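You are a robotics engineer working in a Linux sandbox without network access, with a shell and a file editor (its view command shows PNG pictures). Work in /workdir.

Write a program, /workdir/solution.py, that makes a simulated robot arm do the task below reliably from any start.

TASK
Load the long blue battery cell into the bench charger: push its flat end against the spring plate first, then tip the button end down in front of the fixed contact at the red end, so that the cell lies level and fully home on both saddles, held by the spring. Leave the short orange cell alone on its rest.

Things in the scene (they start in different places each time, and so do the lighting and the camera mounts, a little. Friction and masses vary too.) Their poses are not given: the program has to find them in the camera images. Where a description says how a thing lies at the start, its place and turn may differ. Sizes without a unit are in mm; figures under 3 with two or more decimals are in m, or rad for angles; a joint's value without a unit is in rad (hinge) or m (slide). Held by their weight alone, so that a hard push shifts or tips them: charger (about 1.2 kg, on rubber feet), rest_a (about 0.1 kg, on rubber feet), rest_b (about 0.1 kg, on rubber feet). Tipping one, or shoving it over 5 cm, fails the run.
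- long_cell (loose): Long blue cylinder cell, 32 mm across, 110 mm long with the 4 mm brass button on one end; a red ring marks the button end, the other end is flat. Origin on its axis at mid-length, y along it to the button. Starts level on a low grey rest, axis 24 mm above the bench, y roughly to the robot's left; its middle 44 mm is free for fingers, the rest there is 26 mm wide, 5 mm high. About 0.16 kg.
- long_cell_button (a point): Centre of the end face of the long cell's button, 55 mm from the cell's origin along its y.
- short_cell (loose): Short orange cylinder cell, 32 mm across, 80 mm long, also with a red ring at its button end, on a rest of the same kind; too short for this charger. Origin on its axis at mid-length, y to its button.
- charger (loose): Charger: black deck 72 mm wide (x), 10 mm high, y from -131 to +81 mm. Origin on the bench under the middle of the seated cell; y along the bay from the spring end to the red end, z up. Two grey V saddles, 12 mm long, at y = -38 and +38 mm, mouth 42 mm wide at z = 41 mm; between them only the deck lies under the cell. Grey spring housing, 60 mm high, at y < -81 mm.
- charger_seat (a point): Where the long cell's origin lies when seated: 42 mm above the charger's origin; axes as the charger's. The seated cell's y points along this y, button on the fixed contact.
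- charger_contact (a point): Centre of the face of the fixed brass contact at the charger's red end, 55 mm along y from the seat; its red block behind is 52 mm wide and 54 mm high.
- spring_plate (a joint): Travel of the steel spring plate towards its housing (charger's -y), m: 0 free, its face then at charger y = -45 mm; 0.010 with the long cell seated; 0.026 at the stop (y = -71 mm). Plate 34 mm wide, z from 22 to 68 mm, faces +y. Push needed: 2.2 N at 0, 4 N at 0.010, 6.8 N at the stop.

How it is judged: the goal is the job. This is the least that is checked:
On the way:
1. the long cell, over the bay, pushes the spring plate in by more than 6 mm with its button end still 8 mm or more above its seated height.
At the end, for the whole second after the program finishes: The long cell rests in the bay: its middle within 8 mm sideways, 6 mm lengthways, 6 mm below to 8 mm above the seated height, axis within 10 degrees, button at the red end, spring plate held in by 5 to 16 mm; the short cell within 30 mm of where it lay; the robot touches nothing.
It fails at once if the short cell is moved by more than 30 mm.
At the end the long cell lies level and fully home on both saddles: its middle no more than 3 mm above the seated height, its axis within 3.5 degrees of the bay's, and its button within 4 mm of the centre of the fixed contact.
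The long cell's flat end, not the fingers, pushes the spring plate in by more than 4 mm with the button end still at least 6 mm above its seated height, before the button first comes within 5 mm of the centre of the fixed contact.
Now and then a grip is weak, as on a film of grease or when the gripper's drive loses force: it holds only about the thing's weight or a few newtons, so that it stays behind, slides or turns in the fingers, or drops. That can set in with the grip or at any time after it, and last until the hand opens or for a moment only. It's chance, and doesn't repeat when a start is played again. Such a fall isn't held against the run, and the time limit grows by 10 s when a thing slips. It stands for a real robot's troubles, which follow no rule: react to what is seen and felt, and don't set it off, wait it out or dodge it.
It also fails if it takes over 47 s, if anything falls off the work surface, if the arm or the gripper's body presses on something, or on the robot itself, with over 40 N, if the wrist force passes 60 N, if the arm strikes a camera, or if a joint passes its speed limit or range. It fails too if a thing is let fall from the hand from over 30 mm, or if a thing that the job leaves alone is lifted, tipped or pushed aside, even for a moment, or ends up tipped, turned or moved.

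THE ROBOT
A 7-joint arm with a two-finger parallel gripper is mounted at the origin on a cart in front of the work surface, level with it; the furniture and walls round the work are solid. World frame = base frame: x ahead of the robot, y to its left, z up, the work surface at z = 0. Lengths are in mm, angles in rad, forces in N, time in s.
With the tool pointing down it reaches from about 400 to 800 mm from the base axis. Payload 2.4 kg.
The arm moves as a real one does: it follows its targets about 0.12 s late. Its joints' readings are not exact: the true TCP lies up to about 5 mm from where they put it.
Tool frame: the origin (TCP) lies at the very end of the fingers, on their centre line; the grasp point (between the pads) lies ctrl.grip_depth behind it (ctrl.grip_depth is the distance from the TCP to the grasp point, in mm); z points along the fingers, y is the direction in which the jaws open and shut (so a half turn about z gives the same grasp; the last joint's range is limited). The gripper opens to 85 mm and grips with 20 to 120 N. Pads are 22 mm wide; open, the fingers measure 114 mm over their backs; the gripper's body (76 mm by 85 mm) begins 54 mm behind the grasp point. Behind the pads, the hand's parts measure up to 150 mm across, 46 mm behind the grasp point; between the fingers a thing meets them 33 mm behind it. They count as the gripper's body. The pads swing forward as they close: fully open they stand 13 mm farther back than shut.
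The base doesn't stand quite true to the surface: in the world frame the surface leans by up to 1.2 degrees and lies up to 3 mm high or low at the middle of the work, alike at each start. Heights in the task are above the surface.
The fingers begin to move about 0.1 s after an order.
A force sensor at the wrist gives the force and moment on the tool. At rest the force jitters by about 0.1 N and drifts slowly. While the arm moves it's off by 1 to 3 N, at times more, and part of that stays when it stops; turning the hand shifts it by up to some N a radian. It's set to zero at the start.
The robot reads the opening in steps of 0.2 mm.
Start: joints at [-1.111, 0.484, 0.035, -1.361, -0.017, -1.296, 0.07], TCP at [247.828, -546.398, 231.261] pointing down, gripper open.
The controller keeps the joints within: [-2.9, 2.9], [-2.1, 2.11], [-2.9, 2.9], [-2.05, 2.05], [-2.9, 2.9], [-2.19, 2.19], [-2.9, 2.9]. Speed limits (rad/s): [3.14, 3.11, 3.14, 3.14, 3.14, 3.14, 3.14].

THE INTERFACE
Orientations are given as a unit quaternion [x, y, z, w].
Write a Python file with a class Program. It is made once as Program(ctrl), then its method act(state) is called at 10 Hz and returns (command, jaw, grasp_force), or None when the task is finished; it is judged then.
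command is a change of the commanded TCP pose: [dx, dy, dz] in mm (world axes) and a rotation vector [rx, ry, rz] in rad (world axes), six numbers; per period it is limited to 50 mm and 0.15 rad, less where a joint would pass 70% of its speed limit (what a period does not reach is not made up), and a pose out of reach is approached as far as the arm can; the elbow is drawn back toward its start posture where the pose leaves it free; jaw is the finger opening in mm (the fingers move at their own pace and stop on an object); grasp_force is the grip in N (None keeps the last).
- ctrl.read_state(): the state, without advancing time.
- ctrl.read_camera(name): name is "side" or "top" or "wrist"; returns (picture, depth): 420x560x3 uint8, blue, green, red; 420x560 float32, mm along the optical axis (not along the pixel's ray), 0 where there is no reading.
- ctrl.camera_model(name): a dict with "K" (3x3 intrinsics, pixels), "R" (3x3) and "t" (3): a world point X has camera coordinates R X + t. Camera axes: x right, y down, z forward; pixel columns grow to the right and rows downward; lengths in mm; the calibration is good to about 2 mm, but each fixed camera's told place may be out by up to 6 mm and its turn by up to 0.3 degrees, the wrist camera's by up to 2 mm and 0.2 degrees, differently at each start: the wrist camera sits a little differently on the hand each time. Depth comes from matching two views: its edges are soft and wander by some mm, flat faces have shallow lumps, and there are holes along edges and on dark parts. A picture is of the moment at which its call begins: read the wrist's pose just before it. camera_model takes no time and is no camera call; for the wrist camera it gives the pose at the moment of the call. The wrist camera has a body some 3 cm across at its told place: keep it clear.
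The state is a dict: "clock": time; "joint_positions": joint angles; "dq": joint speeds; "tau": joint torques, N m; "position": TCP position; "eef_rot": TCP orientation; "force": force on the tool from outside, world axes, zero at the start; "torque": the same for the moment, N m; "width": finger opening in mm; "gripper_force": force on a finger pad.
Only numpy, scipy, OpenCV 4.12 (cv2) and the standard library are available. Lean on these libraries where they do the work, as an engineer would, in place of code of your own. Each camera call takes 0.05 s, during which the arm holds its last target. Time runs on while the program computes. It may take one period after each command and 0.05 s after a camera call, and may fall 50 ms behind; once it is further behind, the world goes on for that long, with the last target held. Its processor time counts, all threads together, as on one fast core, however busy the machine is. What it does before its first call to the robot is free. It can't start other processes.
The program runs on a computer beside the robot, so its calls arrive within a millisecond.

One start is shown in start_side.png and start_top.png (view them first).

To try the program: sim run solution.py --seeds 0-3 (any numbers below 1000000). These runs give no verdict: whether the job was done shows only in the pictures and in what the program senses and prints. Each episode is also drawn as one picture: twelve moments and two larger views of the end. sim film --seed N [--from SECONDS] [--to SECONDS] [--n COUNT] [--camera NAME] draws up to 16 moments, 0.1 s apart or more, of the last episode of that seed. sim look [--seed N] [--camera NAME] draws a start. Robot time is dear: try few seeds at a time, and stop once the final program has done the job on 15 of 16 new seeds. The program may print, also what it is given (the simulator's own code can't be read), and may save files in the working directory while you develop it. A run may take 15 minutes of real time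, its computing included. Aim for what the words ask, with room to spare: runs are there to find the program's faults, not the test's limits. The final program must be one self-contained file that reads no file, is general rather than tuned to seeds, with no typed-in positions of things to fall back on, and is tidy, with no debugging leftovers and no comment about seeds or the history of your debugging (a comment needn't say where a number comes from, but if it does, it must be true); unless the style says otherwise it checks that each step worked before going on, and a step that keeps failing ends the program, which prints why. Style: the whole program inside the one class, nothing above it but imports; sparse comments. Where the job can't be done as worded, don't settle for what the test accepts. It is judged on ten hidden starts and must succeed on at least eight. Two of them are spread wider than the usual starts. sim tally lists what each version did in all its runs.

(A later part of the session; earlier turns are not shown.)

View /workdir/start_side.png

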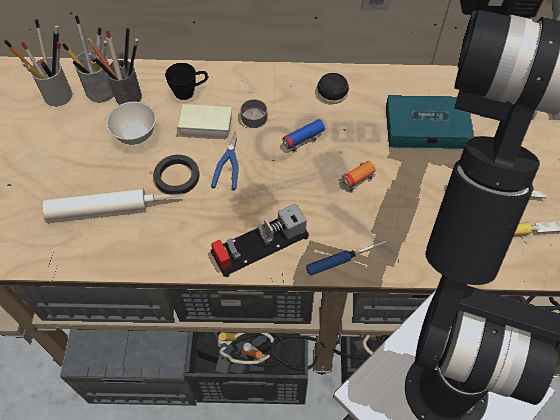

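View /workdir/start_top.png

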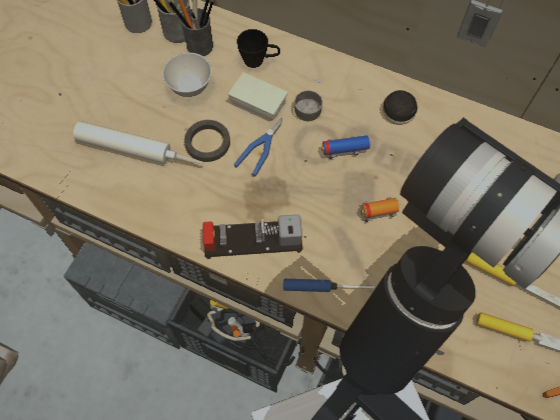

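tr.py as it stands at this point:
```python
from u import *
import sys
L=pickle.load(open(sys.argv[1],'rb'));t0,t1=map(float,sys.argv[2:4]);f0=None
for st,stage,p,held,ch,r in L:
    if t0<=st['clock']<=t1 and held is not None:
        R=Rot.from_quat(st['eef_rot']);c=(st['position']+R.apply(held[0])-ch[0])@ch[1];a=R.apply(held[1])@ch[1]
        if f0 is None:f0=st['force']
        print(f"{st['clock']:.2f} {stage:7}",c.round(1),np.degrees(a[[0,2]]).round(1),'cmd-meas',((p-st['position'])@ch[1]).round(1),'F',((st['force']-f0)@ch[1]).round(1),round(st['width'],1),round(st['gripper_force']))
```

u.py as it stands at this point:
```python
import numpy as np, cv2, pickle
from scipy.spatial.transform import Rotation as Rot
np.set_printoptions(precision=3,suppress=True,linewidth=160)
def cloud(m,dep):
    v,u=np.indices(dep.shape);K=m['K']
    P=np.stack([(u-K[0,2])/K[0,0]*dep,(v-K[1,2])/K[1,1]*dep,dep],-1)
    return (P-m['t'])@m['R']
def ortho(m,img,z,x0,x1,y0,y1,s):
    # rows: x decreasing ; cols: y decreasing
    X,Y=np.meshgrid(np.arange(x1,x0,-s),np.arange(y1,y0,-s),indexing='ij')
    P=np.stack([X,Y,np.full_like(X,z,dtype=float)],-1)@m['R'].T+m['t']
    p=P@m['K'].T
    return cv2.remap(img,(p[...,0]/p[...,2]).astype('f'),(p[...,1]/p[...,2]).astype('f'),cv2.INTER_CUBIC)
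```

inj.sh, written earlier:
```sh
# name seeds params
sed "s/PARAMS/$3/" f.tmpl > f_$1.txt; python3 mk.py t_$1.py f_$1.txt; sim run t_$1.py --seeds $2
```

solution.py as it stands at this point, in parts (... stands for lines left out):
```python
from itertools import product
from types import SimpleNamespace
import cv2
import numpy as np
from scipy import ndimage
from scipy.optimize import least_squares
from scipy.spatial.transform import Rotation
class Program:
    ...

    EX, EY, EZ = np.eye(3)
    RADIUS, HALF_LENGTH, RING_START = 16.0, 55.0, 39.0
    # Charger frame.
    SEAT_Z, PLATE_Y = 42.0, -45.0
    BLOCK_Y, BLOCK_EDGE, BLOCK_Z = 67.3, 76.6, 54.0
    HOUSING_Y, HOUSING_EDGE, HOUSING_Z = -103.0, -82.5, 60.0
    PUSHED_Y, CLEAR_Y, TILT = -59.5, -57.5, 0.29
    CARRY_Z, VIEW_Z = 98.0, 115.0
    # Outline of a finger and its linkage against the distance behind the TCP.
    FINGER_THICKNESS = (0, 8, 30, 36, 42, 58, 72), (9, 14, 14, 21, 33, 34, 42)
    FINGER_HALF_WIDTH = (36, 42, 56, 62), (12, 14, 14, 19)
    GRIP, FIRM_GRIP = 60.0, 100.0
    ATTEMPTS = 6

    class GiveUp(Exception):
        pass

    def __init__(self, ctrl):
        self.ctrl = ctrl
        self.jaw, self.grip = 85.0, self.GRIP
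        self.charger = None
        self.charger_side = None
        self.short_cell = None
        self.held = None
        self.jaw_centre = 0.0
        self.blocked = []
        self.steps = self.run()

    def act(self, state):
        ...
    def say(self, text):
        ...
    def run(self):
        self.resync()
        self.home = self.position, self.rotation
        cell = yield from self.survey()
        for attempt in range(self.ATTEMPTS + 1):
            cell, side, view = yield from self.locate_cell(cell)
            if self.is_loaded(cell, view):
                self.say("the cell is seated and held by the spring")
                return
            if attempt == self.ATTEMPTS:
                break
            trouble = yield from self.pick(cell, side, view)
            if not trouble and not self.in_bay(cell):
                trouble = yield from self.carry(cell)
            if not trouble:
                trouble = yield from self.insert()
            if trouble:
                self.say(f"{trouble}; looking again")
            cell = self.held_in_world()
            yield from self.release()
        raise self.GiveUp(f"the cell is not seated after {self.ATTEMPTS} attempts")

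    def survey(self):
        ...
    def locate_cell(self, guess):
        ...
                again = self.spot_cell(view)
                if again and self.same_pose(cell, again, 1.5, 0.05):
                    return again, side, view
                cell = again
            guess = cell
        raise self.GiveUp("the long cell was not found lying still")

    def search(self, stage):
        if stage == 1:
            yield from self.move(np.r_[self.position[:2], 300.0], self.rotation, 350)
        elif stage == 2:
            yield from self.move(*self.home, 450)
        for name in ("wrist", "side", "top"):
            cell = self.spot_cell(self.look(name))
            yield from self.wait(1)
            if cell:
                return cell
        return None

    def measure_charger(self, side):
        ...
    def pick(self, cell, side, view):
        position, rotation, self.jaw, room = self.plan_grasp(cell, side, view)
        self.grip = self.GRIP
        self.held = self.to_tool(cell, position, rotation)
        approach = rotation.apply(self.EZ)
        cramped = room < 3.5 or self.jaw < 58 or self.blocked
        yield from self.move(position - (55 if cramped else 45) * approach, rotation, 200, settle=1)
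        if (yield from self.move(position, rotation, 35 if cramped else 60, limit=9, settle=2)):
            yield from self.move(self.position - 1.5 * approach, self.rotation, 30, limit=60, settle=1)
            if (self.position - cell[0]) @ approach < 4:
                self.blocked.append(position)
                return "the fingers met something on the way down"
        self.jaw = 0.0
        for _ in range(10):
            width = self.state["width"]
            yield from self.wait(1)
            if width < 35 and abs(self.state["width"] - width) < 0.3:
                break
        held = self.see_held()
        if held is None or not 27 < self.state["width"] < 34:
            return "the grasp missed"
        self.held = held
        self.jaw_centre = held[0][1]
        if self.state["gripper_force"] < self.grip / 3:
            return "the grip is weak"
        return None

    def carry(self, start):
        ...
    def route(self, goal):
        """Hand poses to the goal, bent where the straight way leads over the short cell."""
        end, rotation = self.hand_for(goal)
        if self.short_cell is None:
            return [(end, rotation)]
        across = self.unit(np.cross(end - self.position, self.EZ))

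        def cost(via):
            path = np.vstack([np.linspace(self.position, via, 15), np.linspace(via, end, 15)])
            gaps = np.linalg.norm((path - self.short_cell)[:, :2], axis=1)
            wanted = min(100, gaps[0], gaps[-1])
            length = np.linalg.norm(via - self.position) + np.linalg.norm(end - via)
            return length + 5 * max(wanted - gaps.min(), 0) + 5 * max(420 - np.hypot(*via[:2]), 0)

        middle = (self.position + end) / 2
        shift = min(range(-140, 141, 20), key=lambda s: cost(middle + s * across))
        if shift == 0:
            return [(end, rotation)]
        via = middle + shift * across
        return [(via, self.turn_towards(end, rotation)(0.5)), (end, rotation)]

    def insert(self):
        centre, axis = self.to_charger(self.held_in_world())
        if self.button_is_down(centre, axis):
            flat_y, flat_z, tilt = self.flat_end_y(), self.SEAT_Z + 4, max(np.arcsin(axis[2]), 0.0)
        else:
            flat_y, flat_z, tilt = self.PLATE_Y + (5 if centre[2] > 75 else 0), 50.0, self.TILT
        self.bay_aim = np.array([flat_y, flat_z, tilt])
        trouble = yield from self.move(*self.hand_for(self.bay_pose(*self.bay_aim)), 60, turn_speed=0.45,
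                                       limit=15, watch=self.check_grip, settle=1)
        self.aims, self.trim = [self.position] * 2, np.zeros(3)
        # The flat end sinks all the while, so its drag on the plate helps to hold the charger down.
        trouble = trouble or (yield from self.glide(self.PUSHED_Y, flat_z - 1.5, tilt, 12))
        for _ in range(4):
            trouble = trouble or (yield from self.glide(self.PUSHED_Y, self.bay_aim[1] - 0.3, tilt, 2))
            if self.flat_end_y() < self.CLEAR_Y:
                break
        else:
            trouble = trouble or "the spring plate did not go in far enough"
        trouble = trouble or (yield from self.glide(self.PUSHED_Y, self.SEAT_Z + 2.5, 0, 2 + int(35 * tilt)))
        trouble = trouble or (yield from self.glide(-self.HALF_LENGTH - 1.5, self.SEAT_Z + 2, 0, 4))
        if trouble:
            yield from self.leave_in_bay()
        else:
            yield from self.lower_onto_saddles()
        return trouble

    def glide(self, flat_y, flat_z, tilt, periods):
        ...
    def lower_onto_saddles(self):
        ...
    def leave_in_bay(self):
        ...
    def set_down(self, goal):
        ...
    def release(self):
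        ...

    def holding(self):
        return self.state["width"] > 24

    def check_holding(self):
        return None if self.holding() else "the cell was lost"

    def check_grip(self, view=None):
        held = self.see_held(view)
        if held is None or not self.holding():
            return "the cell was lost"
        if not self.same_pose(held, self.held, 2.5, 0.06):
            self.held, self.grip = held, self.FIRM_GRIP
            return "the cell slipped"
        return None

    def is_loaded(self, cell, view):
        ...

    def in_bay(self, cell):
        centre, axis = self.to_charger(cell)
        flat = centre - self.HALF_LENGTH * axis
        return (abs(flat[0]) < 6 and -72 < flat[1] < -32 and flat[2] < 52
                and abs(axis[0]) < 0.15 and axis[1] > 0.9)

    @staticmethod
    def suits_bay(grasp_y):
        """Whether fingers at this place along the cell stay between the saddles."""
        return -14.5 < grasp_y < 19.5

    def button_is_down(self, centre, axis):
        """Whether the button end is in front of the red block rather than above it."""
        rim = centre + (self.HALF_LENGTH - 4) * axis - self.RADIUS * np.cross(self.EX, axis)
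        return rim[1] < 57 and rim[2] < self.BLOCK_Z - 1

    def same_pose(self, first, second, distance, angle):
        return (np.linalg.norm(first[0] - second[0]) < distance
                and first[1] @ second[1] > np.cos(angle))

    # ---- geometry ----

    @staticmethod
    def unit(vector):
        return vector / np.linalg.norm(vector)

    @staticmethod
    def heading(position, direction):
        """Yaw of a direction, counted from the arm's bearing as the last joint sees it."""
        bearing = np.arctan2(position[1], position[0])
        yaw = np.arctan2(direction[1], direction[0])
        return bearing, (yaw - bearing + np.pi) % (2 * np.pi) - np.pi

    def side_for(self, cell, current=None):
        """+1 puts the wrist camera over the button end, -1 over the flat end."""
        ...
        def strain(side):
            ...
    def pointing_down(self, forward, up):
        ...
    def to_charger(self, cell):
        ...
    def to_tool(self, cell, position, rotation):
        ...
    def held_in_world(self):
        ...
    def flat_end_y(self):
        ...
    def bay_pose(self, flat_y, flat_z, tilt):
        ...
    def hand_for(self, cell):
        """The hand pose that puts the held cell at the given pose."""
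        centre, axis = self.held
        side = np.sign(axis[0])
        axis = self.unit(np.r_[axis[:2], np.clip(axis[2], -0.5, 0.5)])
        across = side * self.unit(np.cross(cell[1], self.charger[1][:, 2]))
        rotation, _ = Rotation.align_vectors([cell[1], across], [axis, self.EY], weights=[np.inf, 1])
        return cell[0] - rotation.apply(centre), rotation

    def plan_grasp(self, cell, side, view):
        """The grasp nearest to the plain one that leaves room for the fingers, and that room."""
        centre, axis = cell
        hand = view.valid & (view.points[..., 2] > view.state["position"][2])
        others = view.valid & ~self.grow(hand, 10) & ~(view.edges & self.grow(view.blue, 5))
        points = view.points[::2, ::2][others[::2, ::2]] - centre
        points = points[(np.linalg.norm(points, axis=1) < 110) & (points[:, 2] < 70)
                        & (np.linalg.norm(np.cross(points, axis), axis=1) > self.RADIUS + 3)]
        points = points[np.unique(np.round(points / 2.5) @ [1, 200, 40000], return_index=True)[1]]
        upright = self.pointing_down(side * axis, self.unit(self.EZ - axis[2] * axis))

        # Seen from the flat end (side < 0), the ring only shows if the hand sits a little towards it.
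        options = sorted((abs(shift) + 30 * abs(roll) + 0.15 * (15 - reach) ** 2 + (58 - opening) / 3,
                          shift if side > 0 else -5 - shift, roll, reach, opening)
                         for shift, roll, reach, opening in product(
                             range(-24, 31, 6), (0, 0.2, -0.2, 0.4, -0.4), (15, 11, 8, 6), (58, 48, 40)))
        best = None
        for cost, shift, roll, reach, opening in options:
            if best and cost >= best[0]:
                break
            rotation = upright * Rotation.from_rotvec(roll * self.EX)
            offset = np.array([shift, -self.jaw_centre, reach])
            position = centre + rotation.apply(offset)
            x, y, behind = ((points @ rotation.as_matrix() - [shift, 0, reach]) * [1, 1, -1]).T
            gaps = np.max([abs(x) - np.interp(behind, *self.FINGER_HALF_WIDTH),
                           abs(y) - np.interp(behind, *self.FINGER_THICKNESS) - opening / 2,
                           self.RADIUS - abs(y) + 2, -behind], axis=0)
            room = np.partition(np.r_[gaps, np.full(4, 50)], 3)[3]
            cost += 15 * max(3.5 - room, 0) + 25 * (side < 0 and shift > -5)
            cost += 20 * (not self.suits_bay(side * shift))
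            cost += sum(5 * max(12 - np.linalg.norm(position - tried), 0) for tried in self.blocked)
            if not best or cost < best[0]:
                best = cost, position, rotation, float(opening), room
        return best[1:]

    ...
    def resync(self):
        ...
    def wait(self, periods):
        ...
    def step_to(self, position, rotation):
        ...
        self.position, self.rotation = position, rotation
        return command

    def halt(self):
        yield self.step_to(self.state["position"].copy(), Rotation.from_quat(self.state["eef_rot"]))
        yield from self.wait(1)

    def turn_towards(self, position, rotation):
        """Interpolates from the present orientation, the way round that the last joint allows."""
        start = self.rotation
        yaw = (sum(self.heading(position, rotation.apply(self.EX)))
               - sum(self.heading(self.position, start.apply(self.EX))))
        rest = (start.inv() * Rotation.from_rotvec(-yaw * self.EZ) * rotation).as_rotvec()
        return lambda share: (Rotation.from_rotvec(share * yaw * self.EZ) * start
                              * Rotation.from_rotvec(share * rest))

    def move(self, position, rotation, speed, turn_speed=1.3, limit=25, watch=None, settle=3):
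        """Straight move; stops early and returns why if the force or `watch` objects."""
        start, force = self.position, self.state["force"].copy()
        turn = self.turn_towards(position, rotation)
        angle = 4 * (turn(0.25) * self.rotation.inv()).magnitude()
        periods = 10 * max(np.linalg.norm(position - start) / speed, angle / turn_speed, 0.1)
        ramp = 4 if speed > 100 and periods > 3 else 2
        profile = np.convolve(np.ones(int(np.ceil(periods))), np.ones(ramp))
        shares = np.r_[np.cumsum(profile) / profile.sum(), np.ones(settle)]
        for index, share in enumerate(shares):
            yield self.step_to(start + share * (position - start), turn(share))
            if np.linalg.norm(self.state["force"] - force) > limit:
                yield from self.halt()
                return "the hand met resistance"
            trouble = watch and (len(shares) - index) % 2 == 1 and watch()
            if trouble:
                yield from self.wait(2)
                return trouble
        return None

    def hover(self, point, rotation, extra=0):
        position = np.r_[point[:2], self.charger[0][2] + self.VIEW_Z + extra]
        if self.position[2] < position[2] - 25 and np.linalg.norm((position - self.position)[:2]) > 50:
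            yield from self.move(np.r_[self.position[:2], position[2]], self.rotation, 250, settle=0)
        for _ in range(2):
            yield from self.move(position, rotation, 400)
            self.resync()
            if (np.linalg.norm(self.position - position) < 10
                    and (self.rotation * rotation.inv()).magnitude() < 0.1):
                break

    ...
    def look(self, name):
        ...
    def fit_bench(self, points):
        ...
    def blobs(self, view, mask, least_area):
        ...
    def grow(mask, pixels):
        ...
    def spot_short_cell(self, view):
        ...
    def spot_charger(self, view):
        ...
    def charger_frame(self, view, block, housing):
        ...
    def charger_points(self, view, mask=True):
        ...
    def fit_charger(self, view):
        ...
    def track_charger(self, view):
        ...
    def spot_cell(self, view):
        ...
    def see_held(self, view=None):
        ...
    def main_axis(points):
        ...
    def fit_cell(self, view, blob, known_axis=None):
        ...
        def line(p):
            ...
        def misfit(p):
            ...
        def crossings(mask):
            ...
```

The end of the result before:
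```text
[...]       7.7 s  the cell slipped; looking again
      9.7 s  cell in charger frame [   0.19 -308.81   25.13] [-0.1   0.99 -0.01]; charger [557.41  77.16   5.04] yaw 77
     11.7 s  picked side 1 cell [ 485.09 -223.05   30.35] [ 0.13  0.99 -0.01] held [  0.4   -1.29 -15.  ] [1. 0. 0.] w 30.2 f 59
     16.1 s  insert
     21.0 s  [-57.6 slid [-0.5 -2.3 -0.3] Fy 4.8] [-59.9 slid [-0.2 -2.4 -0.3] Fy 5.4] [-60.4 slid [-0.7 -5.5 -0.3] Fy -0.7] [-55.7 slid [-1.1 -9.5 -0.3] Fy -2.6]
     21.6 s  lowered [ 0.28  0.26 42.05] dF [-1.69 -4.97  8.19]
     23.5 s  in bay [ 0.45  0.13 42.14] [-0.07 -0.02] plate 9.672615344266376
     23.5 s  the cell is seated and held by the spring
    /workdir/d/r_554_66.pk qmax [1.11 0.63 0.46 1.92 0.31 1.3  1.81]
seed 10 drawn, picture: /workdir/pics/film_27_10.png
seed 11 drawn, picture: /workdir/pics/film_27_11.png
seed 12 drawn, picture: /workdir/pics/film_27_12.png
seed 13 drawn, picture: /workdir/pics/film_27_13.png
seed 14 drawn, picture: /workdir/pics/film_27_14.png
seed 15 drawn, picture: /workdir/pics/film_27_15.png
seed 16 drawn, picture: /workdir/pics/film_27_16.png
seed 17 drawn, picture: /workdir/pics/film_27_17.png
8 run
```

```bash
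cd /workdir; python3 tr.py d/r_615_157.pk 13.6 15.9; echo; python3 tr.py d/r_615_157.pk 19.2 21.5; echo;python3 tr.py d/r_554_66.pk 6.7 8.3; echo; python3 tr.py d/r_554_66.pk 18.3 21.9; sim film --seed 12 --from 13.9 --to 16.2 --n 12 --camera wrist
```

View /workdir/pics/part_5_12.png

```text
13.65 insert  [ 0.2  4.6 64.5] [-0.  16.4] cmd-meas [-0.9 -3.6  0. ] F [0. 0. 0.] 29.9 63
13.75 insert  [ 0.1  3.5 64.4] [-0.1 16.4] cmd-meas [-0.9 -4.1 -0.1] F [0.5 0.4 0.3] 29.9 63
13.90 insert  [ 0.2  1.3 64.4] [-0.  16.4] cmd-meas [-1.  -3.6 -0.1] F [0.3 0.7 0.7] 29.9 63
14.00 insert  [ 0.4  0.1 64.3] [-0.1 16.4] cmd-meas [-1.2 -2.4 -0.2] F [0.6 1.1 0.6] 29.9 63
14.15 insert  [ 0.3 -1.8 64.1] [-0.  16.4] cmd-meas [-1.2 -0.4 -0.2] F [1.  1.3 0.7] 29.9 63
14.25 insert  [-0.1 -2.1 64. ] [-0.  16.4] cmd-meas [-0.9 -0.5 -1.8] F [1.  1.3 0.5] 29.9 63
14.40 insert  [-0.1 -2.7 63.9] [ 0.2 16.3] cmd-meas [-0.9 -0.2 -3.3] F [1.1 1.2 0.6] 29.9 63
14.50 insert  [ 0.1 -1.7 61.7] [ 0.1 14.2] cmd-meas [-0.8  2.5 -2.2] F [0.4 1.4 0.3] 29.9 63
14.70 insert  [-0.3  0.6 59.4] [-0.2 12.8] cmd-meas [-0.2  3.5 -0.2] F [0.7 2.1 0.4] 29.0 101
14.80 insert  [-0.2  0.8 59.4] [-0.2 13.1] cmd-meas [-0.2  6.2 -0.6] F [-0.2  0.8  0.8] 29.0 101
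14.90 insert  [ 0.7  3.8 59.6] [-0.1 14. ] cmd-meas [-0.8  6.  -1.1] F [-0.2  0.5  0.5] 29.0 101
15.00 insert  [ 1.   6.4 59.1] [-0.1 14.9] cmd-meas [-1.   4.7 -0.8] F [ 0.3 -0.3  0. ] 29.0 101
15.10 insert  [ 1.   8.5 58.3] [-0.  15.7] cmd-meas [-1.   2.5 -0.1] F [ 0.5 -0.4 -0.2] 29.0 101
15.20 insert  [ 1.   9.6 57.9] [ 0.  16.2] cmd-meas [-1.   1.2  0.4] F [-0.2 -0.9  0.8] 29.0 101
15.30 release [ 1.  10.  57.9] [ 0.  16.3] cmd-meas [-1.   0.8  0.3] F [-0.4 -1.2  0.9] 29.0 101
15.40 release [ 0.9 10.2 58. ] [ 0.  16.4] cmd-meas [-0.9  0.6  0.3] F [-0.3 -1.   0.9] 29.0 101
15.50 release [ 1.1 10.2 57.9] [ 0.  16.4] cmd-meas [-1.1  0.6  0.3] F [ 0.3 -2.4  1.6] 42.3 0
15.60 release [ 1.  10.3 57.9] [ 0.  16.4] cmd-meas [-0. -1.  3.] F [ 0.4 -2.9  1.4] 48.0 0
15.70 release [ 0.9 10.2 57.9] [ 0.  16.4] cmd-meas [ 0.1 -2.8  8.9] F [ 0.4 -3.   1.5] 48.0 0
15.80 release [ 0.1  9.5 59.1] [ 0.  16.3] cmd-meas [ 1.  -4.9 16.6] F [ 0.4 -3.   0.6] 48.0 0
15.90 release [-0.8  8.4 64.7] [-0.  16.3] cmd-meas [ 1.9 -7.7 23. ] F [ 0.4 -2.6  0.9] 48.0 0

19.20 pick    [ 0.6 13.6 56.7] [ 1.2 16.9] cmd-meas [ 0.1 -0.1  0.6] F [0. 0. 0.] 30.4 58
19.30 insert  [ 0.7 11.7 57. ] [ 1.2 16.6] cmd-meas [-0.1  0.1  2.6] F [ 0.6  0.5 -0.7] 30.2 59
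19.45 insert  [ 0.6 11.8 57.1] [ 1.2 16.6] cmd-meas [-0.3  0.3  6.6] F [ 0.7 -0.1 -3.5] 30.2 59
19.55 insert  [-0.1 12.6 58.2] [ 1.  16.6] cmd-meas [ 0.3 -0.4  7.5] F [ 0.1  1.4 -7.4] 31.0 29
19.70 insert  [-0.5 12.8 63. ] [ 0.3 16.4] cmd-meas [ 0.6 -0.6  2.7] F [ 0.3  1.6 -7. ] 31.0 28
19.80 insert  [-0.2 12.8 65. ] [ 0.  16.3] cmd-meas [ 0.3 -1.7  0.6] F [ 0.5  1.5 -6.9] 31.0 28
19.95 insert  [-0.1 12.5 65.4] [-0.1 16.3] cmd-meas [ 0.2 -2.6  0.1] F [ 0.4  1.7 -6.9] 31.0 28
20.05 insert  [-0.1 13.7 65.1] [-0.1 16.3] cmd-meas [ 0.3 -5.1  0.3] F [ 0.2  2.1 -6.8] 31.0 28
20.20 insert  [-0.  11.8 64.7] [-0.2 16.2] cmd-meas [ 0.3 -4.3  0.6] F [ 0.5  2.6 -6.8] 31.0 28
20.30 insert  [ 0.1 10.2 64.9] [-0.1 16.3] cmd-meas [ 0.2 -3.9  0.3] F [ 0.2  2.9 -6.3] 31.0 27
20.45 insert  [ 0.3  7.7 64.9] [-0.1 16.3] cmd-meas [-0.1 -2.6  0.1] F [ 0.3  3.4 -5.8] 31.0 25
20.55 insert  [ 0.  12.7 60.1] [-0.2 12.5] cmd-meas [-0.1 -1.6 -0.4] F [ 0.3  3.8 -5.9] 31.0 25
20.75 insert  [ 0.2 10.7 59.9] [-0.2 12.6] cmd-meas [-0.2  0.7 -1.1] F [-0.1  3.6 -5.6] 31.0 27
20.85 insert  [ 0.5 10.  59.3] [-0.1 13.4] cmd-meas [-0.5  1.3 -1.1] F [ 0.4  2.9 -6.1] 31.0 28
20.95 insert  [ 0.2  9.8 58.2] [ 0. 15.] cmd-meas [-0.2  1.3  0. ] F [ 0.5  3.4 -6. ] 31.0 28
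21.05 insert  [ 0.2  9.1 57.6] [ 0.1 16. ] cmd-meas [-0.2  1.7  0.7] F [ 0.   3.1 -6. ] 30.8 28
21.15 release [ 0.3  9.  57.5] [ 0.1 16.2] cmd-meas [-0.3  1.8  0.7] F [-0.5  2.1 -6.2] 30.8 28
21.25 release [ 0.3  9.2 57.6] [ 0.1 16.2] cmd-meas [-0.3  1.6  0.6] F [-0.3  1.1 -6.1] 30.8 28
21.35 release [ 0.5  9.5 57.7] [ 0.1 16.3] cmd-meas [-0.5  1.3  0.5] F [ 0.5  1.8 -4.5] 44.1 0
21.45 release [ 0.1 10.2 57.7] [ 0.  16.3] cmd-meas [ 0.  -1.1  2.9] F [ 0.4  1.8 -4.8] 48.0 0

6.75 pick    [  -0.3 -308.4   25. ] [-5.9 -0.3] cmd-meas [ 0.8 -0.1  0.3] F [0. 0. 0.] 44.8 0
6.85 pick    [   0.2 -308.4   25.2] [-5.9 -0.3] cmd-meas [ 0.3 -0.1  0.1] F [-3.7  1.5 12.2] 30.2 57
6.95 carry   [  -0.8 -309.    24.7] [-5.7 -0.3] cmd-meas [ 0.1 -0.   2.4] F [-1.   0.6  3.4] 30.2 59
7.10 carry   [  -0.8 -309.    24.7] [-5.7 -0.3] cmd-meas [ 0.2 -0.   7.4] F [-0.6 -0.  -0.9] 30.5 48
7.20 carry   [  -1.  -308.8   25.7] [-5.7 -0.3] cmd-meas [ 0.5 -0.3  8.9] F [ 0.3 -0.  -0.8] 31.9 3
7.35 carry   [  -0.7 -309.    31.2] [-5.7 -0.3] cmd-meas [ 0.2 -0.   3.3] F [-0.5  0.3 -0.1] 31.9 3
7.45 carry   [  -1.  -308.9   24.8] [-5.9 -0.4] cmd-meas [0.1 0.  1. ] F [-0.5  0.1 -0.1] 31.9 3
7.60 carry   [  -0.8 -308.9   25.6] [-5.9 -0.4] cmd-meas [-0.1  0.1  0.2] F [-0.6 -0.1 -0.1] 31.9 3
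7.70 release [  -0.8 -308.9   24.7] [-5.9 -0.4] cmd-meas [-0.1  0.   0. ] F [-0.8 -0.1 -0.1] 31.9 3
7.90 release [  -0.5 -308.9   25. ] [-5.9 -0.4] cmd-meas [-0.3 -0.  -0.3] F [-0.8 -0.1 -0. ] 31.9 3
8.00 release [  -0.3 -308.9   25.2] [-5.9 -0.4] cmd-meas [-0.6 -0.  -0.5] F [-0.1 -0.1  0.3] 45.0 0
8.10 release [  -0.2 -308.9   25.2] [-5.9 -0.4] cmd-meas [0.1 0.  3.1] F [ 0.1 -0.   0.4] 48.0 0
8.20 release [  -0.5 -308.9   25.1] [-5.9 -0.4] cmd-meas [0.6 0.  9.4] F [ 0.1 -0.1  0.4] 48.0 0
8.30 release [  -1.3 -308.7   26.7] [-5.9 -0.3] cmd-meas [ 1.6 -0.  17.3] F [ 0.3 -0.  -0.3] 48.0 0

18.40 insert  [ 0.2  4.1 64.1] [ 0.  16.4] cmd-meas [ 0.2 -3.1  0.4] F [0. 0. 0.] 30.2 59
18.50 insert  [ 0.1  3.  64.1] [ 0.  16.4] cmd-meas [ 0.3 -3.6  0.2] F [-0.1  0.2  0.8] 30.2 59
18.65 insert  [ 0.1  0.9 64. ] [ 0.  16.4] cmd-meas [ 0.2 -3.1  0.2] F [0.  0.7 0.7] 30.2 59
18.75 insert  [ 0.3 -0.4 63.9] [ 0.  16.4] cmd-meas [ 0.  -1.9  0.2] F [-0.2  0.9  1.1] 30.2 59
18.90 insert  [ 0.3 -2.3 63.8] [ 0.1 16.4] cmd-meas [-0.1  0.1  0.1] F [0.4 1.1 1.2] 30.2 59
19.00 insert  [-0.  -2.6 63.7] [ 0.1 16.4] cmd-meas [ 0.2 -0.  -1.5] F [0.6 1.5 1.2] 30.2 59
19.15 insert  [-0.1 -3.2 63.6] [ 0.3 16.3] cmd-meas [ 0.3  0.3 -3. ] F [1.4 1.4 0.9] 30.2 59
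19.25 insert  [-0.3 -0.1 62.2] [ 0.3 15.2] cmd-meas [ 0.7 -2.9 -3.3] F [-0.3  0.4  1.2] 30.2 59
19.40 insert  [-0.1  0.5 60.2] [ 0.1 13.6] cmd-meas [ 0.5 -3.7 -2.8] F [0.1 0.5 1.1] 30.2 59
19.50 insert  [-0.2  1.  58.7] [ 0.1 12.5] cmd-meas [ 0.7 -4.3 -2.9] F [0.6 0.7 1.1] 30.2 59
19.65 insert  [-0.1 -0.1 56.7] [ 0.  10.9] cmd-meas [ 0.6 -3.4 -2.6] F [0.4 1.  1.1] 30.2 59
19.75 insert  [-0.2 -2.5 55.5] [0.1 9.8] cmd-meas [ 0.8 -1.2 -2.9] F [-0.3  1.   1.2] 30.2 60
19.90 insert  [-0.  -3.2 53.5] [0.1 8.2] cmd-meas [ 0.5 -0.7 -2.5] F [-0.2  1.1  1. ] 30.2 60
20.00 insert  [ 0.2 -3.9 52.3] [0.1 7. ] cmd-meas [ 0.3 -0.3 -2.9] F [-1.3  0.8  0.9] 30.2 60
20.15 insert  [ 0.4 -3.7 50.3] [0.  5.5] cmd-meas [ 0.  -0.8 -2.5] F [0.4 0.9 1.3] 30.2 60
20.25 insert  [ 0.6 -4.4 49.1] [0.1 4.3] cmd-meas [-0.3 -0.5 -3. ] F [0.6 1.1 1.9] 30.2 60
20.40 insert  [ 0.4 -4.3 47. ] [0.  2.7] cmd-meas [-0.2 -0.9 -2.5] F [0.8 0.6 1.4] 30.2 60
20.50 insert  [ 0.6 -5.  45.9] [0.1 1.5] cmd-meas [-0.4  0.8 -1.5] F [0.7 0.7 1.2] 30.2 60
20.65 insert  [ 0.  -4.7 43.7] [-0.   0.1] cmd-meas [0.2 1.6 0.5] F [0.6 1.1 1.1] 30.2 60
20.75 insert  [-0.  -4.2 43.7] [0. 0.] cmd-meas [0.3 2.  0.4] F [0.9 1.  0.6] 30.2 60
20.90 insert  [-0.1 -4.7 43.7] [ 0.1 -0.1] cmd-meas [0.4 3.2 0.3] F [-0.3 -0.4 -0.1] 30.2 59
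21.00 lower   [ 0.2 -0.7 43.7] [ 0.2 -0.1] cmd-meas [ 0.4  3.3 -0.3] F [-0.5 -1.2  0.9] 30.2 59
21.15 lower   [ 0.3 -0.6 43.5] [ 0.2 -0.2] cmd-meas [ 0.3  3.2 -0.7] F [-0.  -5.6  2.7] 30.2 60
21.25 lower   [ 0.3 -0.5 43.2] [ 0.2 -0.2] cmd-meas [ 0.3  3.1 -1. ] F [ 0.7 -8.   3.3] 30.2 60
21.35 lower   [ 0.4 -0.1 42.6] [ 0.1 -0.2] cmd-meas [ 0.3  2.8 -1.1] F [ 0.2 -8.9  3.7] 30.2 60
21.45 lower   [ 0.3  0.4 42.2] [ 0.1 -0.2] cmd-meas [0. 0. 0.] F [-0.7 -9.4  7.6] 30.2 60
21.55 lower   [ 0.3  0.4 42.1] [ 0.1 -0.2] cmd-meas [ 0.  -0.   0.1] F [-2.3 -8.5  9.6] 30.2 60
21.65 release [ 0.3  0.3 42. ] [ 0.1 -0.2] cmd-meas [0.1 0.1 0.2] F [-2.2 -6.1  9.1] 30.2 60
21.75 release [ 0.3  0.3 42.1] [ 0.1 -0.2] cmd-meas [0.1 0.1 0.1] F [-2.1 -5.9  9.2] 30.2 60
21.85 release [ 0.2  0.8 41.9] [ 0.1 -0.1] cmd-meas [ 0.2 -0.5  0.3] F [ 0.2 -3.9  2. ] 43.5 0
picture: /workdir/pics/part_5_12.png
```

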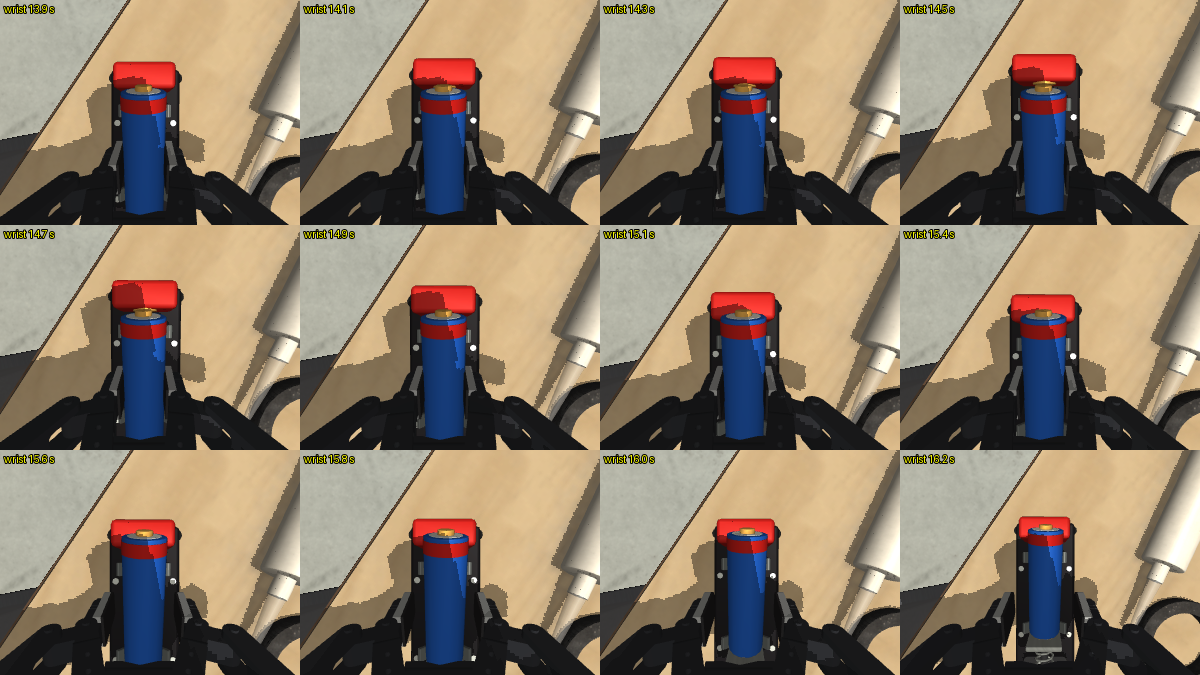

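```bash
cd /workdir; cat > a6.py <<'E'
from u import *
import glob
rows=[]
for f in glob.glob('d/r_*.pk')+glob.glob('keep/*.pk'):
    L=pickle.load(open(f,'rb'));by={}
    for st,stage,*_ in L:
        R=Rot.from_quat(st['eef_rot']);rows.append(np.r_[st['position'],R.apply([0,0,1]),st['joint_positions'][3]])
        by[stage]=max(by.get(stage,0),abs(st['joint_positions'][3]))
    print(f,{k:round(float(v),2) for k,v in by.items()})
A=np.array(rows)
from scipy.optimize import least_squares
def f(x,A):
    w=A[:,:3]-x[0]*A[:,3:6]-[0,0,x[1]];d2=(w**2).sum(1);return np.arccos(np.clip((d2-x[2]**2-x[3]**2)/(2*x[2]*x[3]),-1,1))
r=least_squares(lambda x:f(x,A)-abs(A[:,6]),[280,300,400,400]);print(r.x,r.fun.std())
for rad in (380,400,420,440,460):print(rad,[f(r.x,np.array([[rad,0,z,0,0,-1]]))[0].round(2) for z in (10,50,100,130)])
E
python3 a6.py
```

```text
d/r_530_-62.pk {'': 1.88, 'pick': 1.88, 'carry': 1.88, 'insert': 1.8, 'lower': 1.78, 'release': 1.78, 'look': 1.76}
d/r_537_84.pk {'': 1.96, 'pick': 1.74, 'carry': 1.77, 'insert': 1.82, 'lower': 1.74, 'release': 1.74, 'look': 1.71}
d/r_565_64.pk {'': 1.88, 'pick': 1.77, 'carry': 1.77, 'insert': 1.71, 'release': 1.71, 'look': 1.68, 'lower': 1.67}
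d/r_554_66.pk {'': 1.92, 'pick': 1.79, 'carry': 1.78, 'release': 1.77, 'look': 1.74, 'insert': 1.76, 'lower': 1.7}
d/r_579_53.pk {'': 1.87, 'pick': 1.59, 'carry': 1.64, 'insert': 1.69, 'lower': 1.63, 'release': 1.63, 'look': 1.61}
d/r_615_157.pk {'': 1.88, 'pick': 1.85, 'carry': 1.85, 'insert': 1.58, 'release': 1.58, 'look': 1.57, 'lower': 1.46}
d/r_544_88.pk {'': 1.94, 'pick': 1.41, 'carry': 1.73, 'insert': 1.72, 'lower': 1.72, 'release': 1.72, 'look': 1.7}
d/r_613_43.pk {'': 1.82, 'pick': 1.66, 'carry': 1.65, 'insert': 1.58, 'lower': 1.54, 'release': 1.54, 'look': 1.52}
keep/r_522_-49.pk {'': 1.87, 'pick': 1.91, 'carry': 1.91, 'insert': 1.81, 'release': 1.81, 'look': 1.78, 'lower': 1.81}
keep/r_493_10.pk {'': 1.97, 'pick': 1.61, 'carry': 1.78, 'release': 1.78, 'look': 1.81}
keep/r_561_-33.pk {'': 1.96, 'pick': 1.99, 'carry': 1.99, 'release': 1.84, 'look': 1.83}
keep/r_562_-33.pk {'': 1.96, 'pick': 2.01, 'carry': 2.01, 'release': 1.73, 'look': 1.77, 'insert': 1.68, 'lower': 1.69}
[309.318 296.554 421.425 421.439] 0.030565435438676104
380 [np.float64(2.2), np.float64(2.19), np.float64(2.16), np.float64(2.14)]
400 [np.float64(2.15), np.float64(2.14), np.float64(2.11), np.float64(2.09)]
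420 [np.float64(2.1), np.float64(2.09), np.float64(2.06), np.float64(2.03)]
440 [np.float64(2.04), np.float64(2.03), np.float64(2.0), np.float64(1.98)]
460 [np.float64(1.99), np.float64(1.97), np.float64(1.95), np.float64(1.93)]
```

```bash
cd /workdir; cat >> a6.py <<'E'
for x0 in ([400,340,394,366],[300,400,420,380]):
    r=least_squares(lambda x:f(x,A)-abs(A[:,6]),x0);print(r.x,r.fun.std())
def g(x,A):
    w=A[:,:3]-x[0]*A[:,3:6]-[0,0,x[1]];d=np.linalg.norm(w,axis=1)-500;return x[2]+x[3]*d/100+x[4]*(d/100)**2
r=least_squares(lambda x:g(x,A)-abs(A[:,6]),[300,300,1.8,-.3,0]);print(r.x,r.fun.std())
i=np.argsort(-abs(r.fun))[:5];print(A[i],r.fun[i])
for rad in (380,400,420,440,460):print(rad,[g(r.x,np.array([[rad,0,z,0,0,-1]]))[0].round(2) for z in (10,50,100,130)])
k=np.argsort(-abs(A[:,6]))[:400:40];print(np.c_[np.hypot(A[k,0],A[k,1]),A[k,2:]])
E
python3 a6.py | tail -26
```

```text
420 [np.float64(2.1), np.float64(2.09), np.float64(2.06), np.float64(2.03)]
440 [np.float64(2.04), np.float64(2.03), np.float64(2.0), np.float64(1.98)]
460 [np.float64(1.99), np.float64(1.97), np.float64(1.95), np.float64(1.93)]
[309.318 296.554 421.428 421.437] 0.030565435463824894
[309.318 296.554 421.432 421.432] 0.03056543546538052
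[313.993 301.047   1.87   -0.283  -0.029] 0.03053661521941357
[[ 256.83  -530.139  226.905   -0.001   -0.002   -1.      -1.299]
 [ 249.686 -540.202  229.681   -0.001   -0.002   -1.      -1.275]
 [ 266.989 -515.276  222.875    0.      -0.001   -1.      -1.334]
 [ 246.724 -545.169  230.94     0.      -0.002   -1.      -1.264]
 [ 278.525 -497.135  217.976    0.      -0.001   -1.      -1.376]] [0.133 0.133 0.133 0.131 0.131]
380 [np.float64(2.17), np.float64(2.16), np.float64(2.13), np.float64(2.11)]
400 [np.float64(2.12), np.float64(2.11), np.float64(2.09), np.float64(2.07)]
420 [np.float64(2.08), np.float64(2.07), np.float64(2.04), np.float64(2.02)]
440 [np.float64(2.03), np.float64(2.02), np.float64(1.99), np.float64(1.97)]
460 [np.float64(1.98), np.float64(1.97), np.float64(1.94), np.float64(1.92)]
[[502.125  22.624   0.197  -0.013  -0.98   -2.008]
 [471.978  19.336   0.016  -0.02   -1.     -1.99 ]
 [471.377  23.17    0.014  -0.019  -1.     -1.973]
 [468.381 113.517   0.003  -0.002  -1.     -1.95 ]
 [486.463 128.949   0.     -0.     -1.     -1.914]
 [490.1    42.378  -0.003  -0.012  -1.     -1.887]
 [487.347  87.715   0.005  -0.014  -1.     -1.874]
 [475.084 177.088   0.001   0.     -1.     -1.865]
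 [492.23   85.686   0.001  -0.009  -1.     -1.853]
 [501.668  24.226  -0.009  -0.009  -1.     -1.842]]
```

```bash
cd /workdir; rm d/r_*; python3 - <<'E'
s=open('solution.py').read()
def rep(a,b):
    global s
    assert s.count(a)==1,a
    s=s.replace(a,b)
rep("PUSHED_Y, CLEAR_Y, TILT = -59.5, -57.5, 0.29","PUSHED_Y, CLEAR_Y, TILT = -58.7, -56.8, 0.29")
rep("""    GRIP, FIRM""","""    # The elbow nears its limit when the wrist, this far behind the TCP, comes this near the base.
    WRIST_OFFSET, WRIST_RADIUS = 310.0, 455.0
    GRIP, FIRM""")
rep("""        self.charger = None
        self.charger_side = None
        self.short_cell = None
        self.held = None
        self.jaw_centre = 0.0
        self.blocked = []
""","""        self.state = self.position = self.rotation = self.home = None
        self.charger = self.charger_start = self.charger_side = None
        self.short_cell = self.held = None
        self.bay_aim = self.aims = self.trim = None
        self.jaw_centre = 0.0
        self.blocked = []
""")
rep("""    def search(self, stage):
        if stage == 1:""","""    def search(self, stage):
        if self.charger_side is None:
            yield from self.measure_charger(1)
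        elif stage == 1:""")
rep("""        if self.state["gripper_force"] < self.grip / 3:
            return "the grip is weak"
        return None
""","""        return self.check_squeeze()
""")
rep("""    def check_grip(self, view=None):""","""    def check_squeeze(self):
        return "the grip is weak" if self.state["gripper_force"] < 0.6 * self.GRIP else None

    def check_grip(self, view=None):""")
rep("""            return "the cell slipped"
        return None""","""            return "the cell slipped"
        return self.check_squeeze()""")
rep("""            path = np.vstack([np.linspace(self.position, via, 15), np.linspace(via, end, 15)])
""","""            path = np.array([self.arc(*leg, share) for leg in ((self.position, via), (via, end))
                             for share in np.linspace(0, 1, 10)])
""")
rep("5 * max(420 - np.hypot(*via[:2]), 0)","5 * max(self.WRIST_RADIUS - np.hypot(*via[:2]), 0)")
rep("""            length = np.linalg.norm(via - self.position) + np.linalg.norm(end - via)
            return length + 5 * max(wanted - gaps.min(), 0) + 5 * max(self.WRIST_RADIUS - np.hypot(*via[:2]), 0)
""","""            length = np.linalg.norm(np.diff(path, axis=0), axis=1).sum()
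            cramped = max(self.WRIST_RADIUS - np.hypot(*via[:2]), 0)
            return length + 5 * (max(wanted - gaps.min(), 0) + cramped)
""")
rep("""        middle = (self.position + end) / 2
        shift = min(range(-140, 141, 20), key=lambda s: cost(middle + s * across))
""","""        middle = self.arc(self.position, end, 0.5)
        shift = min(range(-140, 141, 20), key=lambda s: cost(middle + s * across) + abs(s))
""")
rep("start + share * (position - start), turn(share)","self.arc(start, position, share), turn(share)")
rep('''"""Straight move; stops''','''"""Moves the hand; stops''')
rep("""    def turn_towards(""","""    @staticmethod
    def arc(start, end, share):
        \"\"\"A point on the way round the base from start to end.\"\"\"
        first, last = complex(*start[:2]), complex(*end[:2])
        point = first * (last / first) ** share
        return np.array([point.real, point.imag, start[2] + share * (end[2] - start[2])])

    def turn_towards(""")
rep("""        position = np.r_[point[:2], self.charger[0][2] + self.VIEW_Z + extra]
""","""        outward = max(self.WRIST_RADIUS / np.hypot(*point[:2]), 1)
        position = np.r_[point[:2] * outward, self.charger[0][2] + self.VIEW_Z + extra]
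""")
rep("""        return cell[0] - rotation.apply(centre), rotation
""","""        lever = rotation.apply(-centre - self.WRIST_OFFSET * self.EZ)
        wrist = (cell[0] + lever)[:2]
        gain = np.cross(cell[1], lever)[:2] @ self.unit(wrist)
        shortfall = max(self.WRIST_RADIUS - np.linalg.norm(wrist), 0)
        roll = np.clip(shortfall * gain / (gain ** 2 + 2500), -0.3, 0.3)
        rotation = Rotation.from_rotvec(roll * cell[1]) * rotation
        return cell[0] - rotation.apply(centre), rotation
""")
rep('''"""The hand pose that puts the held cell at the given pose."""''','''"""The hand pose that puts the held cell at the given pose; near the base it leans outward."""''')
rep("""            cost += 20 * (not""","""            wrist = position - self.WRIST_OFFSET * rotation.apply(self.EZ)
            cost += 2 * max(self.WRIST_RADIUS - np.hypot(*wrist[:2]), 0)
            cost += 20 * (not""")
a=s.index("        if self.button_is_down(centre, axis):\n            flat_y");b=s.index("        if trouble:\n            yield from self.leave_in_bay()")
s=s[:a]+'''        if self.button_is_down(centre, axis):
            flat_y, flat_z, tilt = self.flat_end_y(), self.SEAT_Z + 7, max(np.arcsin(axis[2]), 0.0)
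        else:
            flat_y, flat_z, tilt = self.PLATE_Y + (6 if centre[2] > 75 else 0), self.SEAT_Z + 11, self.TILT
        self.bay_aim = np.array([flat_y, flat_z, tilt])
        trouble = yield from self.move(*self.hand_for(self.bay_pose(*self.bay_aim)), 60, turn_speed=0.45,
                                       limit=15, watch=self.check_grip, settle=1)
        self.aims, self.trim = [self.position] * 2, np.zeros(3)
        # The flat end sinks all the while, so its drag on the plate helps to hold the charger down.
        trouble = trouble or (yield from self.glide(self.PUSHED_Y, flat_z - 2.5, tilt, 12))
        for _ in range(4):
            trouble = trouble or (yield from self.glide(self.PUSHED_Y, self.bay_aim[1] - 0.5, tilt, 2))
            if self.flat_end_y() < self.CLEAR_Y:
                break
        else:
            trouble = trouble or "the spring plate did not go in far enough"
        trouble = trouble or (yield from self.glide(self.PUSHED_Y, self.SEAT_Z + 3.5, min(tilt, 0.05),
                                                    2 + int(30 * tilt)))
        trouble = trouble or (yield from self.glide(-self.HALF_LENGTH - 1.5, self.SEAT_Z + 2, 0, 4))
'''+s[b:]
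open('solution.py','w').write(s)
E
cat > f_lean.txt <<'E'
class Program(Logged):
    WRIST_RADIUS=590.
E
python3 mk.py t_lean.py f_lean.txt; sim run t_lean.py --seeds 17; bash inj.sh dropa 13,15 "'x','carry',3.3,34.,0.3";  bash inj.sh dropb 10 "'x','carry',1.6,34.,0.3"; bash inj.sh dropc 1 "'x','insert',0.3,34.,0.3"
```

```text
seed 17: ran (20.75 s)
  peaks (forces smoothed over 0.04 s; joint_speed as a share of its limit): {'wrist_N': 13.17, 'joint_speed': 0.28}
  printed:
      4.6 s  cell in charger frame [  -0.03 -308.66   25.24] [-0.1  1.  -0. ]; charger [557.91  77.5    4.64] yaw 77
      7.0 s  picked side 1 cell [ 485.44 -222.52   30.01] [ 0.14  0.99 -0.01] held [ -0.52  -1.33 -10.23] [1. 0. 0.] w 29.9 f 59
     12.1 s  insert
     16.7 s  [-56.1 slid [ 0.3 -2.9 -0.2] Fy 4.3] [-58.3 slid [ 0.4 -3.  -0.2] Fy 4.7] [-59.3 slid [-0.1 -0.9 -0.3] Fy 4.5] [-57.5 slid [-0.5 -0.5 -0.4] Fy 4.2]
     17.6 s  lowered [-0.59 -1.69 41.82] dF [-3.84  0.7  10.45]
     19.4 s  in bay [-0.93 -0.3  41.73] [-0.23 -0.  ] plate 9.963244196096326
     19.4 s  the cell is seated and held by the spring
    /workdir/d/r_558_77.pk qmax [1.11 0.7  0.49 1.64 0.26 1.3  1.77]
seed 17 drawn, picture: /workdir/pics/film_28_17.png
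1 run
seed 13: ran (25.45 s)
  peaks (forces smoothed over 0.04 s; joint_speed as a share of its limit): {'wrist_N': 12.31, 'joint_speed': 0.28}
  printed:
      4.5 s  cell in charger frame [ -38.33 -269.31   25.9 ] [ 0.04  1.   -0.  ]; charger [613.42  43.27   4.78] yaw 81
      6.8 s  picked side 1 cell [ 534.88 -217.25   29.86] [ 0.19  0.98 -0.  ] held [ -0.44   0.02 -14.36] [1.   0.01 0.  ] w 30.2 f 59
     10.2 s  INJECT
     13.5 s  the cell slipped; looking again
     15.3 s  in bay [-0.01 11.77 57.36] [ 0.24 16.64] plate 0.959182614060822
     17.4 s  picked side 1 cell [613.7   55.8   61.78] [0.14 0.95 0.29] held [ -2.5    0.01 -15.8 ] [1.   0.01 0.  ] w 30.2 f 59
     17.4 s  insert
     21.4 s  [-56.6 slid [-0.4 -2.2  0.1] Fy 4.5] [-57.9 slid [-0.5 -2.2  0.1] Fy 4.5] [-58.4 slid [-0.7 -0.8  0.3] Fy 4.9] [-56.9 slid [-0.8 -0.3  0.3] Fy 4.2]
     22.2 s  lowered [ 0.2  -1.06 41.86] dF [-3.99  0.19 11.24]
     24.1 s  in bay [ 0.14  0.53 42.31] [-0.27 -0.08] plate 10.127324248749169
     24.1 s  the cell is seated and held by the spring
    /workdir/d/r_613_43.pk qmax [1.11 0.72 0.5  1.66 0.27 1.3  1.68]
seed 15: ran (32.7 s)
  peaks (forces smoothed over 0.04 s; joint_speed as a share of its limit): {'wrist_N': 11.67, 'joint_speed': 0.34}
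  printed:
      4.5 s  cell in charger frame [  50.31 -319.39   24.52] [-0.22  0.98 -0.01]; charger [536.86  84.07   3.86] yaw 74
      6.5 s  picked side 1 cell [ 496.96 -236.64   30.2 ] [ 0.06  1.   -0.01] held [  0.35  -2.84 -14.36] [ 1.  0. -0.] w 30.2 f 59
      9.8 s  INJECT
     10.4 s  the cell was lost; looking again
     12.3 s  cell in charger frame [109.86 -53.49  15.01] [-0.06  1.   -0.  ]; charger [536.86  84.07   3.86] yaw 74
     14.5 s  picked side 1 cell [627.45   2.6   21.5 ] [ 0.22  0.98 -0.  ] held [-6.68 -2.95 -6.93] [ 1.    0.01 -0.  ] w 29.7 f 60
     17.6 s  insert
     20.1 s  [-50.1 slid [ 0.1 -1.7 -0.2] Fy 2.7]
     20.8 s  the cell slipped; looking again
     22.7 s  in bay [ 0.55 13.08 57.48] [ 0.87 16.82] plate 0.9447797725583058
     24.8 s  picked side 1 cell [539.73  97.63  61.09] [0.27 0.92 0.29] held [ -1.61  -2.72 -15.9 ] [ 1. -0. -0.] w 30.2 f 59
     24.8 s  insert
     28.8 s  [-56.9 slid [ 0.5 -2.7 -0.1] Fy 4.1] [-58.6 slid [ 0.6 -2.4 -0.1] Fy 4.5] [-59.1 slid [-0.2 -0.7  0. ] Fy 4.6] [-57.2 slid [-0.3 -0.4 -0.1] Fy 3.8]
     29.5 s  lowered [-0.   -1.13 41.84] dF [-3.81 -0.97 10.46]
     31.4 s  in bay [-0.32  0.18 42.02] [0.12 0.11] plate 10.16948017650045
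     31.4 s  the cell is seated and held by the spring
    /workdir/d/r_537_84.pk qmax [1.11 0.78 0.47 1.83 0.34 1.3  1.87]
seed 13 drawn, picture: /workdir/pics/film_30_13.png
seed 15 drawn, picture: /workdir/pics/film_30_15.png
2 run
seed 10: ran (26.3 s)
  peaks (forces smoothed over 0.04 s; joint_speed as a share of its limit): {'wrist_N': 11.43, 'joint_speed': 0.38}
  printed:
      4.7 s  cell in charger frame [  28.42 -341.42   25.59] [-0.42  0.91 -0.  ]; charger [578.66  53.6    3.47] yaw 78
      6.8 s  picked side 1 cell [ 532.39 -285.81   29.83] [-0.22  0.98 -0.01] held [ -0.65  -2.18 -14.1 ] [ 1. -0.  0.] w 30.2 f 59
      8.4 s  INJECT
      9.2 s  the cell slipped; looking again
     11.1 s  cell in charger frame [  20.76 -330.5    25.4 ] [-0.47  0.88 -0.01]; charger [578.66  53.6    3.47] yaw 78
     13.1 s  picked side 1 cell [ 527.26 -273.49   29.46] [-0.27  0.96 -0.02] held [ 12.15  -2.19 -14.28] [ 1. -0. -0.] w 30.2 f 59
     17.6 s  insert
     22.2 s  [-56.1 slid [ 0.1 -1.8 -1. ] Fy 4.2] [-58.5 slid [ 0.1 -2.1 -1. ] Fy 4.5] [-59.6 slid [-0.1 -0.8 -0.7] Fy 4.6] [-57.9 slid [-0.3 -0.4 -0.7] Fy 3.9]
     23.1 s  lowered [ 0.13 -1.77 41.81] dF [-3.92  0.67 10.  ]
     24.9 s  in bay [-0.45  0.09 41.78] [-0.34  0.12] plate 9.51594645855014
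     24.9 s  the cell is seated and held by the spring
    /workdir/d/r_579_53.pk qmax [1.11 0.72 0.48 1.69 0.3  1.3  2.25]
seed 10 drawn, picture: /workdir/pics/film_31_10.png
1 run
seed 1: ran (24.05 s)
  peaks (forces smoothed over 0.04 s; joint_speed as a share of its limit): {'wrist_N': 13.81, 'joint_speed': 0.33}
  printed:
      4.8 s  cell in charger frame [  77.6  -261.4    22.87] [-0.07  1.   -0.  ]; charger [505.28 -54.52   4.06] yaw 105
      6.8 s  picked side 1 cell [ 647.76 -286.37   32.63] [-0.33  0.94 -0.02] held [  0.45  -2.4  -12.97] [ 1. -0. -0.] w 30.2 f 59
     11.2 s  insert
     11.6 s  INJECT
     12.1 s  the cell slipped; looking again
     14.1 s  in bay [ 1.15 14.5  57.54] [ 1.58 17.1 ] plate 1.0133082809101097
     16.1 s  picked side 1 cell [501.   -39.34  61.14] [-0.23  0.93  0.28] held [ -1.02  -2.36 -14.85] [1.   0.01 0.  ] w 30.2 f 59
     16.1 s  insert
     20.1 s  [-57.2 slid [-0.6 -1.6 -0.9] Fy 4.3] [-58.4 slid [-0.4 -1.6 -0.9] Fy 4.2] [-59.2 slid [-0.2 -0.3 -0.3] Fy 4.8] [-57.5 slid [-0.3  0.3 -0.2] Fy 4.9]
     20.9 s  lowered [-0.19 -1.57 41.73] dF [-2.52  1.85 12.4 ]
     22.7 s  in bay [-0.31  0.26 41.85] [0.23 0.03] plate 9.719254409068704
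     22.7 s  the cell is seated and held by the spring
    /workdir/d/r_505_-55.pk qmax [1.11 0.89 0.46 1.88 0.27 1.3  2.25]
seed 1 drawn, picture: /workdir/pics/film_32_1.png
1 run
```

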